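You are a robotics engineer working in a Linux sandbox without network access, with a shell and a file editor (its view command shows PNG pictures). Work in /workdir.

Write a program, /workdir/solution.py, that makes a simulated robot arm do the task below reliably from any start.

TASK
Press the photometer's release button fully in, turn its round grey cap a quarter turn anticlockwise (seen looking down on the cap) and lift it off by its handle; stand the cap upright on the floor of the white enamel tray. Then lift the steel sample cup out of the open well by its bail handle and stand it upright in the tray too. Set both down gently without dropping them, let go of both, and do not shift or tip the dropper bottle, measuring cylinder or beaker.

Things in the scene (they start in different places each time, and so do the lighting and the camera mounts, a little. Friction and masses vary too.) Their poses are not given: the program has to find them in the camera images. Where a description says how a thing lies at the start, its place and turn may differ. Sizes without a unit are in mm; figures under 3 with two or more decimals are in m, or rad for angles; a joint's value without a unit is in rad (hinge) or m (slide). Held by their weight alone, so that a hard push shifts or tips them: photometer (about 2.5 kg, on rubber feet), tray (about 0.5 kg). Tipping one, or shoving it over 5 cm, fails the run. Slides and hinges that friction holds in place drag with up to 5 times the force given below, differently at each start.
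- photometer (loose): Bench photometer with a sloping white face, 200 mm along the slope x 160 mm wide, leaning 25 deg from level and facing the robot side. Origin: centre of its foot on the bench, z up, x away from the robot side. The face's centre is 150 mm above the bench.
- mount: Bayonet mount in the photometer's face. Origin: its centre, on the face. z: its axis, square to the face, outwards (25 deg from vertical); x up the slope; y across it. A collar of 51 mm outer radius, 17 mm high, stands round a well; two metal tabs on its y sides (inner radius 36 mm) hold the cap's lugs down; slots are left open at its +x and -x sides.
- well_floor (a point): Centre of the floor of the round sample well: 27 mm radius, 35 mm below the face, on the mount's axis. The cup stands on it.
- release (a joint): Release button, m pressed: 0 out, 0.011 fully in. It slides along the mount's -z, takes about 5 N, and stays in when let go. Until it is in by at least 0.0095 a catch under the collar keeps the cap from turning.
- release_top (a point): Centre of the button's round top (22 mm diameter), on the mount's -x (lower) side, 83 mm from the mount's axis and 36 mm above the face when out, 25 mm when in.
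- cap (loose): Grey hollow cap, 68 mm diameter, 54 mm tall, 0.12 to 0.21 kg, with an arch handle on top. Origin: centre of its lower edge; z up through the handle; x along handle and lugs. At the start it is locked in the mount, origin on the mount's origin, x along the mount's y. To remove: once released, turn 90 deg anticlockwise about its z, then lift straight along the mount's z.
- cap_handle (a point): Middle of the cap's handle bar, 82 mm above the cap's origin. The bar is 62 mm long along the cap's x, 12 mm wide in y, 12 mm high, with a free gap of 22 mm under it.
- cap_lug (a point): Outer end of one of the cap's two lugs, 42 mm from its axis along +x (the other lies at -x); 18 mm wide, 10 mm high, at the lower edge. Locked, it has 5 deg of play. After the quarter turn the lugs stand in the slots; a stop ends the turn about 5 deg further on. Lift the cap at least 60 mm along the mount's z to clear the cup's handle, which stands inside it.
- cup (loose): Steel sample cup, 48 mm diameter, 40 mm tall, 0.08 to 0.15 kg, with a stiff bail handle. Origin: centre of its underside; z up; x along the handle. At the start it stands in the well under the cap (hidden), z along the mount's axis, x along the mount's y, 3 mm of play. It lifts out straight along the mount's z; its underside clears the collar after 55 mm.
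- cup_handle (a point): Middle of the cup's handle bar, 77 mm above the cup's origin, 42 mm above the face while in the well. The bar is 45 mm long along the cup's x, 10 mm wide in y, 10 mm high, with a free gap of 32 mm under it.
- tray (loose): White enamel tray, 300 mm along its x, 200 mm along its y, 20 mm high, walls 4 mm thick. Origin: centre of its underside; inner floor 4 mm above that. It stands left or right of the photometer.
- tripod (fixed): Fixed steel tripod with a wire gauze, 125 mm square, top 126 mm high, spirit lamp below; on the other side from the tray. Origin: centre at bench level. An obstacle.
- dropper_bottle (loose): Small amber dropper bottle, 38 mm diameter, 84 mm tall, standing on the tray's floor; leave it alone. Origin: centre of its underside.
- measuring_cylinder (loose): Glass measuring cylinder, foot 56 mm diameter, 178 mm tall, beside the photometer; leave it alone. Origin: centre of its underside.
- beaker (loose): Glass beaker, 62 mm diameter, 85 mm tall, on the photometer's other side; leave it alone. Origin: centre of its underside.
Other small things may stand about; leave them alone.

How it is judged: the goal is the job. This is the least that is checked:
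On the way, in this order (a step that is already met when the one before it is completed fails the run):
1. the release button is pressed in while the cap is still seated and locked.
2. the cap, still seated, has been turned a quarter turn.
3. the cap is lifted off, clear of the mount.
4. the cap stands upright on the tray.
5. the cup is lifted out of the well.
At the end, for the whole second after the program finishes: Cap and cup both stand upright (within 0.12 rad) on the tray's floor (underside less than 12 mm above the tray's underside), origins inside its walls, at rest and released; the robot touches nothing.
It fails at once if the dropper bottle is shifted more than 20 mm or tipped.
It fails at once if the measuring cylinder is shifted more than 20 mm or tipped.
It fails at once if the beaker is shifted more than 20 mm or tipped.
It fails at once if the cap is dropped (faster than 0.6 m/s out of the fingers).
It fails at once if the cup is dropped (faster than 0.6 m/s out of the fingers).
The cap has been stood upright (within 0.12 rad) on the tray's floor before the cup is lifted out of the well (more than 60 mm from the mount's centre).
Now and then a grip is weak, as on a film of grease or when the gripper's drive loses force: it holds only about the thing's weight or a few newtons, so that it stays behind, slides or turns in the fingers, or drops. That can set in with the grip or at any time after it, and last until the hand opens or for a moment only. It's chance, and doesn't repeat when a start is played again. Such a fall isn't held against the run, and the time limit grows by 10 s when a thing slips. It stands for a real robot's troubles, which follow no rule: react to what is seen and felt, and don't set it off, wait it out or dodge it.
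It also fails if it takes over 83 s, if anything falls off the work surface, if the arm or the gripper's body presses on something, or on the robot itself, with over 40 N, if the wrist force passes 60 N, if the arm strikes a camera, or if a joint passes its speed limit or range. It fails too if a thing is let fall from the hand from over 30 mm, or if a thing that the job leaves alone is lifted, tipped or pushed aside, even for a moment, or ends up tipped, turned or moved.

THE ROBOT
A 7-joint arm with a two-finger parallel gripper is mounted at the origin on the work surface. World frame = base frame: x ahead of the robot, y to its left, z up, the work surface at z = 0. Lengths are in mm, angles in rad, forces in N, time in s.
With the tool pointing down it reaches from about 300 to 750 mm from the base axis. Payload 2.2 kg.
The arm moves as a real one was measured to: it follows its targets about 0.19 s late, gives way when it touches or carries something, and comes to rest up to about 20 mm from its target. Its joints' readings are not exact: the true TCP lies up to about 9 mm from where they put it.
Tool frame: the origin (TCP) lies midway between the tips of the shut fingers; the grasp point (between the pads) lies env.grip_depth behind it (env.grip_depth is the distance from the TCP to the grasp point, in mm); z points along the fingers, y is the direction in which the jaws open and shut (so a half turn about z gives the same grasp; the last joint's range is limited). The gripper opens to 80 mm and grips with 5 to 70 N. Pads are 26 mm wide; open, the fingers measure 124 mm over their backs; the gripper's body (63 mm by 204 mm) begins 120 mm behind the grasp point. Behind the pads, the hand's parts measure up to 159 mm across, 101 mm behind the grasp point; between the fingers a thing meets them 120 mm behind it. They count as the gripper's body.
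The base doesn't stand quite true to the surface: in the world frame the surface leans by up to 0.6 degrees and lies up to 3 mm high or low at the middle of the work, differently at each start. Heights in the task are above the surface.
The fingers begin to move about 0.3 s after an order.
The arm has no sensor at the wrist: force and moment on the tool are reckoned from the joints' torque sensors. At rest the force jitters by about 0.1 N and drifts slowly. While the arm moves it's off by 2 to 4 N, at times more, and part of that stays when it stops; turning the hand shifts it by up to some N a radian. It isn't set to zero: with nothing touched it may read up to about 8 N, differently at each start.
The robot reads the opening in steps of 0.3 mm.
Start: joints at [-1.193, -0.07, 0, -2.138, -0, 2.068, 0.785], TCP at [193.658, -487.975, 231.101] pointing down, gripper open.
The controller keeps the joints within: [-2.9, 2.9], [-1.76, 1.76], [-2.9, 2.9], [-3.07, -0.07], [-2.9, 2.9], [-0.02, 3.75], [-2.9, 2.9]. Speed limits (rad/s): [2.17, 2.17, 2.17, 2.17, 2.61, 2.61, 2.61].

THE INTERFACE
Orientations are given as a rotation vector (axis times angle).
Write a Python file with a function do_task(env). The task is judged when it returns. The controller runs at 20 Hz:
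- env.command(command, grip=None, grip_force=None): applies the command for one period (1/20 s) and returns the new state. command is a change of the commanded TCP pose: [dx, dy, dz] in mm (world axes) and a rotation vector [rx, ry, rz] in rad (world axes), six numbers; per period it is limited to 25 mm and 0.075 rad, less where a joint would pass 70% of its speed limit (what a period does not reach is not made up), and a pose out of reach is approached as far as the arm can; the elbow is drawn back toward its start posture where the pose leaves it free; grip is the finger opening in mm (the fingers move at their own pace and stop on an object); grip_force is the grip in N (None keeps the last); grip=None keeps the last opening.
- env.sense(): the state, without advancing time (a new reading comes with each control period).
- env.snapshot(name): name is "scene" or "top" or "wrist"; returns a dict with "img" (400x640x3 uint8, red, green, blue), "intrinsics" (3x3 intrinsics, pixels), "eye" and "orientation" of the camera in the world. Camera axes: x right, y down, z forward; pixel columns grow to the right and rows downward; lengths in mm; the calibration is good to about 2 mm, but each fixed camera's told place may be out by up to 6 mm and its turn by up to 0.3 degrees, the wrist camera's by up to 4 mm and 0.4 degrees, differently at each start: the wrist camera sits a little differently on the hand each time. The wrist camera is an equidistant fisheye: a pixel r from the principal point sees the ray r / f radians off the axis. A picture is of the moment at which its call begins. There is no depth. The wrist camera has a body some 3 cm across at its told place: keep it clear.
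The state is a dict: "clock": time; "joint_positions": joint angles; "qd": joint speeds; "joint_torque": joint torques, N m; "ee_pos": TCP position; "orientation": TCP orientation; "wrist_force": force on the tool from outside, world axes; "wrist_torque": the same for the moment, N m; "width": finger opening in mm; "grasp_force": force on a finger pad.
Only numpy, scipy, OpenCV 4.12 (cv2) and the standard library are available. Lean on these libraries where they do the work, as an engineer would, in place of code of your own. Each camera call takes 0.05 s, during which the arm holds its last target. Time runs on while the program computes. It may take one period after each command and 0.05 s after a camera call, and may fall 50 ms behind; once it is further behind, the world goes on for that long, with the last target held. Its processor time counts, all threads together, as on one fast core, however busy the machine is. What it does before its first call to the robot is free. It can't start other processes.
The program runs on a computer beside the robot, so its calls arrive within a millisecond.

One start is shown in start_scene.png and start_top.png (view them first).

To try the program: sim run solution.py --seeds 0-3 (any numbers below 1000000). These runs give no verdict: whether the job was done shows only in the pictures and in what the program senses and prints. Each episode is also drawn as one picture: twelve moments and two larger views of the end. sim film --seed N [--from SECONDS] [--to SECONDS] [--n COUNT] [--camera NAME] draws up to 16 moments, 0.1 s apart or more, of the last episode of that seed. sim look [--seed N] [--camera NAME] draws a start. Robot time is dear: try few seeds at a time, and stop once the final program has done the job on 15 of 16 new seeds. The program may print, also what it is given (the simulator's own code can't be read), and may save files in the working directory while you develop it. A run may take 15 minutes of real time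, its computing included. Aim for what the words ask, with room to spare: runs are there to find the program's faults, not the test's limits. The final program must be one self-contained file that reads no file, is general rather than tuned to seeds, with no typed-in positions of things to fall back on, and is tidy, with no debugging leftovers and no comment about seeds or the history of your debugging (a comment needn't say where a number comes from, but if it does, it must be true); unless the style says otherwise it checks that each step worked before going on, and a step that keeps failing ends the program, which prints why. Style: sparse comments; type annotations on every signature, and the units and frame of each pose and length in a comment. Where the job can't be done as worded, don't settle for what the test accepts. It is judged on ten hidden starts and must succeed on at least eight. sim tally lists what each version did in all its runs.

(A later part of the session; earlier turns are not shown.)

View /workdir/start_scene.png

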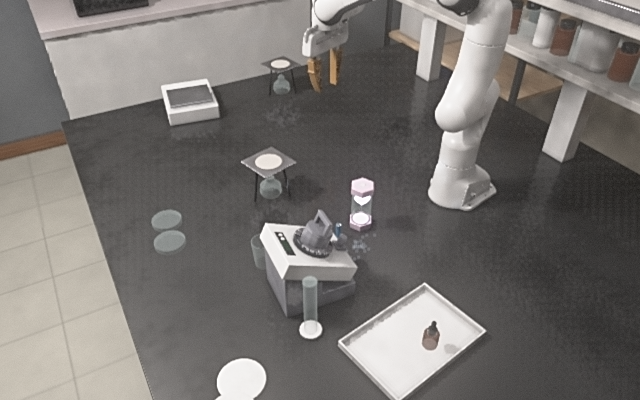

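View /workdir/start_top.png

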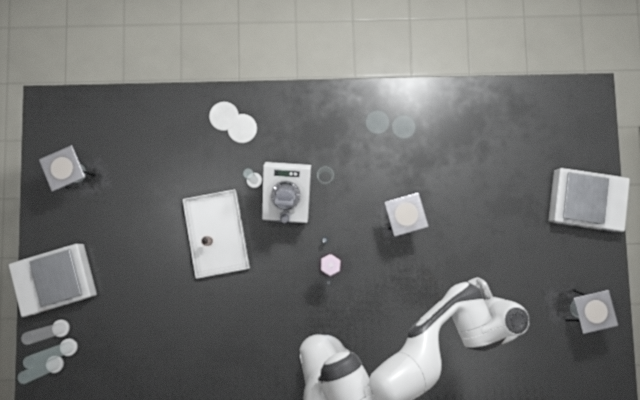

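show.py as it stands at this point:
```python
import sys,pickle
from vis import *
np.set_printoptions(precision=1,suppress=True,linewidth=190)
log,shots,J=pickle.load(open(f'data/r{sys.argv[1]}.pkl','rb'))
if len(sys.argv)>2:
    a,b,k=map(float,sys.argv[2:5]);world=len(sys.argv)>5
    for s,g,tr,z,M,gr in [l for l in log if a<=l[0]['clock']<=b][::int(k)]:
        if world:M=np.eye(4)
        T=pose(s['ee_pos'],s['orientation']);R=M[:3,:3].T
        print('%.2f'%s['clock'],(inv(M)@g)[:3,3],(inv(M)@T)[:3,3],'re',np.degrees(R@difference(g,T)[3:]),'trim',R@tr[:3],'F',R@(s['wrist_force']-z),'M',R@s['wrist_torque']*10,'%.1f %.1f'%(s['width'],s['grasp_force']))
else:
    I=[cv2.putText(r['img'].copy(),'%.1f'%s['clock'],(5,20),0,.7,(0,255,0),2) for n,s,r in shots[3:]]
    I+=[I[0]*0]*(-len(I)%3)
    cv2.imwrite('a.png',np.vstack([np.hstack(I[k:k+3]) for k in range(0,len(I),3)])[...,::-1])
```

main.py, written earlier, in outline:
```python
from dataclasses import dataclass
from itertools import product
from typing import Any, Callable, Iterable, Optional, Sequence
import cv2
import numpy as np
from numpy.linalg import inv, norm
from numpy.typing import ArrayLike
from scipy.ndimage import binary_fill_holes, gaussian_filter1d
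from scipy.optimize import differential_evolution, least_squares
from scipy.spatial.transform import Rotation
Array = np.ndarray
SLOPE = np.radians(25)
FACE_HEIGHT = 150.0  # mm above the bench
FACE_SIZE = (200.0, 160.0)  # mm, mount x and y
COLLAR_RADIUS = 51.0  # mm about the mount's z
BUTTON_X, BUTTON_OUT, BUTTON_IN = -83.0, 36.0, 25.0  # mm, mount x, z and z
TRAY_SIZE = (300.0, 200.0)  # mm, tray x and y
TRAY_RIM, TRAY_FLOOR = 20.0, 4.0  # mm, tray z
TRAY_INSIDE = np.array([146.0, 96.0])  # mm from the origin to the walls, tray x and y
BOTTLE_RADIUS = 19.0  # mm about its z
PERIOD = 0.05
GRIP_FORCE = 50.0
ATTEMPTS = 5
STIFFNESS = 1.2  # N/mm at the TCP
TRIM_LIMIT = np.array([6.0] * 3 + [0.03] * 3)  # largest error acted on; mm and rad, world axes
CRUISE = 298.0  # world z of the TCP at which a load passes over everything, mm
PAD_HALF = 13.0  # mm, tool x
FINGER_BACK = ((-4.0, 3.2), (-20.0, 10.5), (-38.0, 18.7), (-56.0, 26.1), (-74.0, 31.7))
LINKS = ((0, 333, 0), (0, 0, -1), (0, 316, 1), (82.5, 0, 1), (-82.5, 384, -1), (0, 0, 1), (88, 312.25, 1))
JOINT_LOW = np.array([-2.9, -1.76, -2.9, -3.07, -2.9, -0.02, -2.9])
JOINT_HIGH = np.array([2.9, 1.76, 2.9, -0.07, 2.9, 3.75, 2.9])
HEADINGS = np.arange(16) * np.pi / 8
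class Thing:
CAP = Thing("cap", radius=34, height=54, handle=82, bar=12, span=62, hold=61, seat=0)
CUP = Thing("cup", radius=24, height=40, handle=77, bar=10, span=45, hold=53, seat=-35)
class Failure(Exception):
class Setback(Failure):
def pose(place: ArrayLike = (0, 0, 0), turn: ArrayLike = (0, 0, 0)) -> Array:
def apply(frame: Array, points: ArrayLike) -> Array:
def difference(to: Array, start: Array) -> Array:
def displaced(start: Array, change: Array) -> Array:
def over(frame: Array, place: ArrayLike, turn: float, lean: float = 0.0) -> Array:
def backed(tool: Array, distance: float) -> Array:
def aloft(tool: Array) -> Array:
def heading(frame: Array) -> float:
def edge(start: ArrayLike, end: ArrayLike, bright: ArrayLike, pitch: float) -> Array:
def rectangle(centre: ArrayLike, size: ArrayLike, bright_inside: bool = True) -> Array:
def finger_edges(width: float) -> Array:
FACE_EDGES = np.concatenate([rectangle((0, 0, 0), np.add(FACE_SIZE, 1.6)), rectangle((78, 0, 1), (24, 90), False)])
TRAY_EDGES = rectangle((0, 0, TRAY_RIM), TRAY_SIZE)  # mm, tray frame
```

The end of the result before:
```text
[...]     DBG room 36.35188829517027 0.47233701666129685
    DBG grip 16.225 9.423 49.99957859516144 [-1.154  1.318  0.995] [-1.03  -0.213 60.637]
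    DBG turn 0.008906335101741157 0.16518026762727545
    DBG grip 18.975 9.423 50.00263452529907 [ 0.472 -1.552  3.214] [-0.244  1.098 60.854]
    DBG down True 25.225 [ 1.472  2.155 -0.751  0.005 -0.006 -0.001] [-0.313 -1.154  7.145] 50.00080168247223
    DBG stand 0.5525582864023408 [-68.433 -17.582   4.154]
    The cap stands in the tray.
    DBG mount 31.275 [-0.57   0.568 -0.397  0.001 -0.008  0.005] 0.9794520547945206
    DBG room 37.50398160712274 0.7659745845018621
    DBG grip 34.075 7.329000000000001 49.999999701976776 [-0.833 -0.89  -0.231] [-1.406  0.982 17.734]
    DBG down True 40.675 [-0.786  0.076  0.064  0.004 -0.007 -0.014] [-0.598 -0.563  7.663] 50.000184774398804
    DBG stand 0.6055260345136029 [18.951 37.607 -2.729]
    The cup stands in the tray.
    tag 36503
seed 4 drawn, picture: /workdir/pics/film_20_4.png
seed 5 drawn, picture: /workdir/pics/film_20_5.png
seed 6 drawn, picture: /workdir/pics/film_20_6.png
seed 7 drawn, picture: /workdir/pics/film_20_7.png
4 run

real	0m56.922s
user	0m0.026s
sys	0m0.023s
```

View /workdir/pics/film_20_5.png

```bash
cd /workdir; python3 show.py 38791 16 20.4 3; python3 - <<'E'
import pickle
from main import *
np.set_printoptions(precision=2,suppress=True,linewidth=200)
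for t in (39049,38791,42900,36503):
    log,_,J=pickle.load(open(f'data/r{t}.pkl','rb'))
    z=np.array([l[0]['wrist_torque']@J['mount'][:3,2] for l in log if 15.3<l[0]['clock']<20]);print((z-z[0])[::4])
E
```

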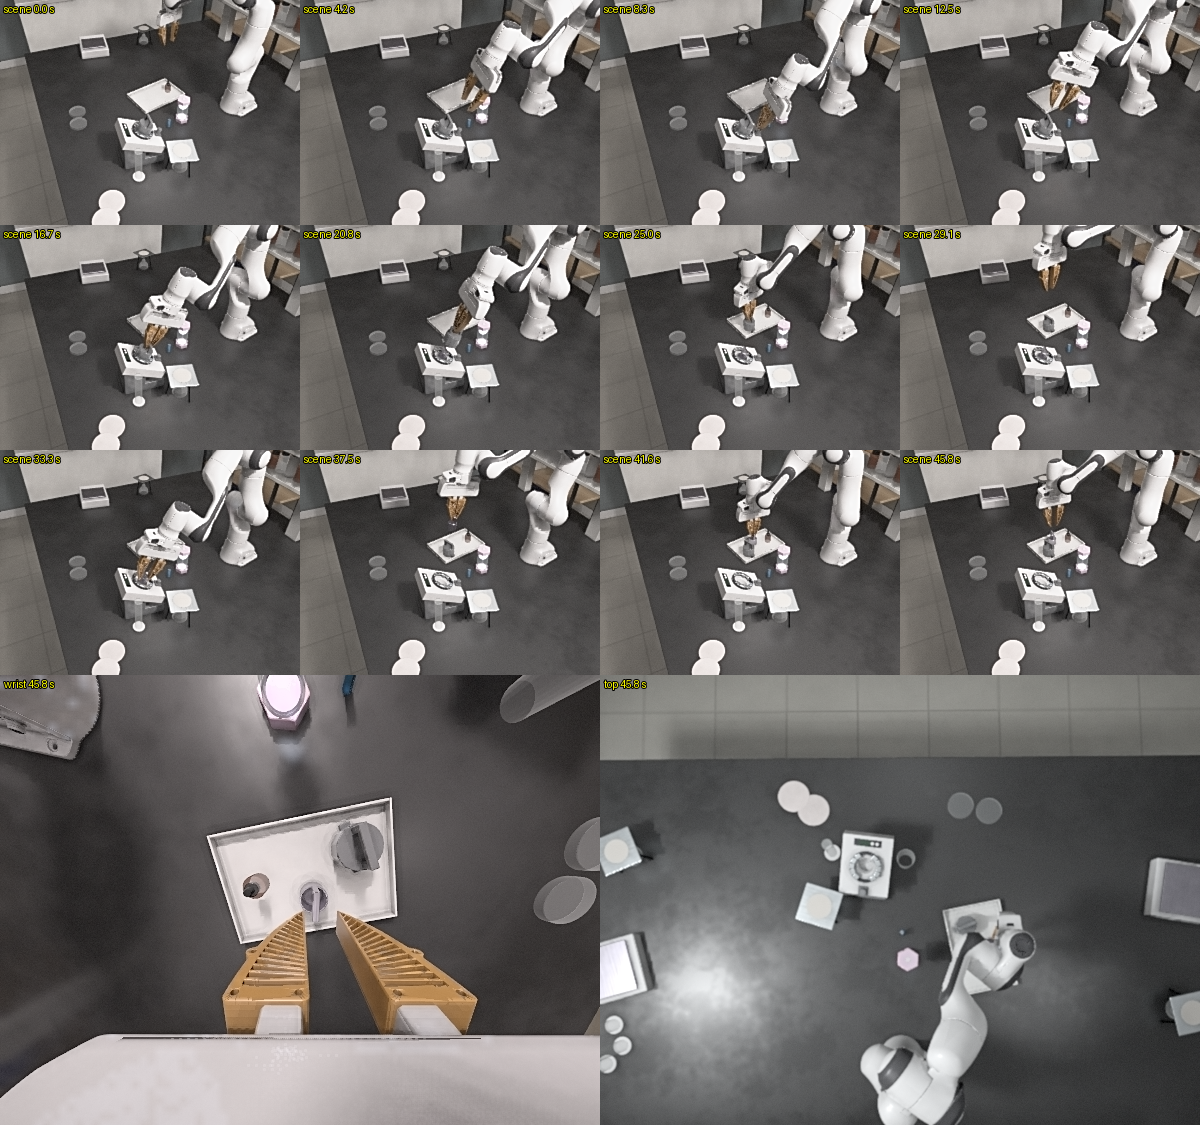

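```text
16.00 [-1.5  0.  61. ] [-1.1  0.3 60.5] re [-0.   0.   0.1] trim [8.3 0.  0.4] F [-0.   0.2  0.8] M [-16.9  11.5   8.4] 24.4 0.0
16.15 [-1.5  0.  61. ] [-1.2  0.6 60.5] re [-0.  0.  0.] trim [ 8.1 -0.1  0.6] F [-0.8 -1.5  0.5] M [-21.5  13.2  10.1] 9.4 36.2
16.30 [-1.5  0.  61. ] [-1.2  0.6 60.5] re [-0.   0.   0.1] trim [ 8.  -0.3  0.8] F [-0.4 -0.7  0.5] M [-19.   11.4  10. ] 9.4 50.0
16.45 [-1.5  0.  61. ] [-1.2  0.6 60.5] re [-0.   0.   1.8] trim [ 7.9 -0.6  1. ] F [ 0.1 -1.   0.4] M [-19.7   9.8  11. ] 9.4 50.0
16.60 [-1.5  0.  61. ] [-1.1  0.7 60.5] re [0.1 0.1 5. ] trim [ 7.8 -0.8  1.2] F [ 1.5  1.  -0.2] M [-13.1   5.8   8.4] 9.4 50.0
16.75 [-1.5  0.  61. ] [-1.3  1.2 60.5] re [0.1 0.2 7.7] trim [ 7.7 -1.1  1.3] F [ 0.2 -2.9  3.2] M [-29.2  14.2  13.1] 9.4 50.0
16.90 [-1.5  0.  61. ] [-1.1  0.7 60.5] re [0.1 0.2 9.3] trim [ 7.6 -1.4  1.5] F [0.5 1.2 1.7] M [-14.2  10.4   6.7] 9.4 50.0
17.05 [-1.5  0.  61. ] [-1.   0.4 60.4] re [ 0.1  0.2 10.4] trim [ 7.5 -1.7  1.7] F [-1.4 -1.   0.6] M [-18.2  13.8   6.1] 9.4 50.0
17.20 [-1.5  0.  61. ] [-0.9  0.2 60.4] re [ 0.2  0.2 11.3] trim [ 7.3 -1.8  1.9] F [-0.1  1.9  1.1] M [-9.7  9.8  3.6] 9.4 50.0
17.35 [-1.5  0.  61. ] [-0.7 -0.2 60.4] re [ 0.2  0.2 11.9] trim [ 7.1 -1.8  2.1] F [0.7 0.9 2.2] M [-14.6   8.6   5.1] 9.4 50.0
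17.50 [-1.5  0.  61. ] [-0.6 -0.4 60.4] re [ 0.2  0.2 12.2] trim [ 6.7 -1.7  2.3] F [1.9 0.9 1.6] M [-12.2   4.3   6.5] 9.4 50.0
17.65 [-1.5  0.  61. ] [-0.5 -0.5 60.4] re [ 0.2  0.2 12.3] trim [ 6.4 -1.6  2.5] F [ 0.6 -0.1  2.2] M [-16.1   7.7   4.1] 9.4 50.0
17.80 [-1.5  0.  61. ] [-0.6 -0.2 60.5] re [ 0.2  0.2 12. ] trim [ 6.1 -1.4  2.7] F [0.6 1.  2.8] M [-14.5   8.5   2.1] 9.4 50.0
17.95 [-1.5  0.  61. ] [-0.6 -0.  60.5] re [ 0.2  0.2 11.3] trim [ 5.7 -1.4  2.9] F [1.2 2.6 2.8] M [-9.9  7.1  1.6] 9.4 50.0
18.10 [-1.5  0.  61. ] [-0.6 -0.1 60.5] re [ 0.2  0.2 10.2] trim [ 5.4 -1.4  3.1] F [1.9 0.8 1.7] M [-14.6   4.7   0.8] 9.4 50.0
18.25 [-1.5  0.  61. ] [-0.4 -0.3 60.5] re [0.2 0.2 8.7] trim [ 5.1 -1.3  3.3] F [1.7 1.5 1.2] M [-6.7  7.   1.8] 9.4 50.0
18.40 [-1.5  0.  61. ] [-0.6  0.1 60.6] re [0.1 0.2 6.8] trim [ 4.7 -1.2  3.4] F [0.8 1.  4.3] M [-15.5   6.8  -1.5] 9.4 50.0
18.55 [-1.5  0.  61. ] [-0.7  0.4 60.6] re [0.1 0.1 4.4] trim [ 4.4 -1.3  3.6] F [1.2 1.7 3.8] M [-14.2   5.5  -2. ] 9.4 50.0
18.70 [-1.5  0.  61. ] [-0.7  0.5 60.6] re [0.  0.1 2.1] trim [ 4.1 -1.4  3.8] F [1.7 2.  3.4] M [-12.4   4.6  -1.3] 9.4 50.0
18.85 [-1.5  0.  61. ] [-0.8  0.5 60.6] re [0.  0.1 1. ] trim [ 3.9 -1.6  4. ] F [2.  1.1 2.5] M [-13.1   4.5  -1.8] 9.4 50.0
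19.00 [-1.5  0.  61. ] [-0.8  0.6 60.6] re [-0.   0.1  0.5] trim [ 3.6 -1.8  4.1] F [1.8 1.5 3.7] M [-13.5   4.   -1.7] 9.4 50.0
19.15 [-1.5  0.  63.6] [-0.8  0.6 60.6] re [-0.   0.1  0.2] trim [ 3.5 -1.9  4.4] F [0.9 1.7 3.9] M [-13.9   5.9  -3. ] 9.4 50.0
19.30 [-1.5  0.  70.5] [-0.7  0.6 60.8] re [-0.  0. -0.] trim [ 3.2 -2.1  4.8] F [2.3 2.2 1.8] M [-12.1   2.   -1. ] 9.4 50.0
19.45 [-1.5  0.  80.6] [-1.   0.7 62. ] re [-0.  -0.2 -0.2] trim [ 3.  -2.3  5.8] F [ 4.6  1.2 -1.4] M [-14.2  -4.3   0.6] 9.4 50.0
19.60 [-1.5  0.  92.5] [-0.6  0.7 68.2] re [ 0.1 -0.3 -0.1] trim [ 2.9 -2.5  7.9] F [ 2.9  2.3 -3.4] M [-7.   3.8 -0.4] 9.4 50.0
19.75 [ -1.5   0.  105.2] [ 0.   0.5 80.7] re [ 0.2 -0.4 -0.1] trim [ 2.8 -2.6 10. ] F [ 2.6  2.2 -1.3] M [-10.1   3.6   0.4] 9.4 50.0
19.90 [ -1.5   0.  117.4] [ 1.3  0.  96.6] re [ 0.3 -0.4 -0. ] trim [ 2.3 -2.6 11.3] F [ 2.6  2.  -1.2] M [-10.6   3.4   0.2] 9.4 50.0
20.05 [ -1.5   0.  127.9] [  2.8  -0.2 112.1] re [ 0.3 -0.2  0. ] trim [ 1.3 -2.6 11.7] F [ 0.8  2.3 -1.8] M [-8.  10.  -2.6] 9.4 50.0
20.20 [ -1.5   0.  135.5] [  3.6  -0.2 124.7] re [ 0.2 -0.1  0.1] trim [-0.  -2.5 11.3] F [ 1.9  1.1 -1.6] M [-11.9   6.5  -1.9] 9.4 50.0
20.35 [ -1.5   0.  138.9] [  3.3  -0.1 133.4] re [ 0.2 -0.   0.1] trim [-1.7 -2.5 10.6] F [ 1.4  1.2 -2.3] M [-10.1   9.1  -2.8] 9.4 50.0
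[ 0.    0.02  0.03  0.02 -0.06 -0.15 -0.06 -0.06 -0.08 -0.04  0.07  0.04  0.01 -0.01  0.02 -0.11 -0.03  0.06 -0.02  0.01  0.08  0.12  0.1   0.18]
[ 0.    0.14  0.17  0.03  0.24  0.25  0.38  0.54 -0.04  0.01 -0.27 -0.41 -0.58 -0.62 -0.66 -0.79 -0.97 -0.93 -0.76 -1.07 -0.73 -0.51 -0.74 -0.64]
[ 0.    0.02  0.25  0.17  0.08 -0.    0.03 -0.37 -0.07  0.12  0.08  0.17  0.11  0.39  0.2   0.05 -0.06  0.06  0.17  0.14  0.16 -0.15  0.02  0.16]
[ 0.    0.03  0.03 -0.04 -0.02 -0.04 -0.04 -0.06  0.01 -0.07  0.1  -0.11 -0.02 -0.09 -0.21 -0.15 -0.19 -0.15 -0.14 -0.05 -0.12 -0.22 -0.26 -0.13]
```

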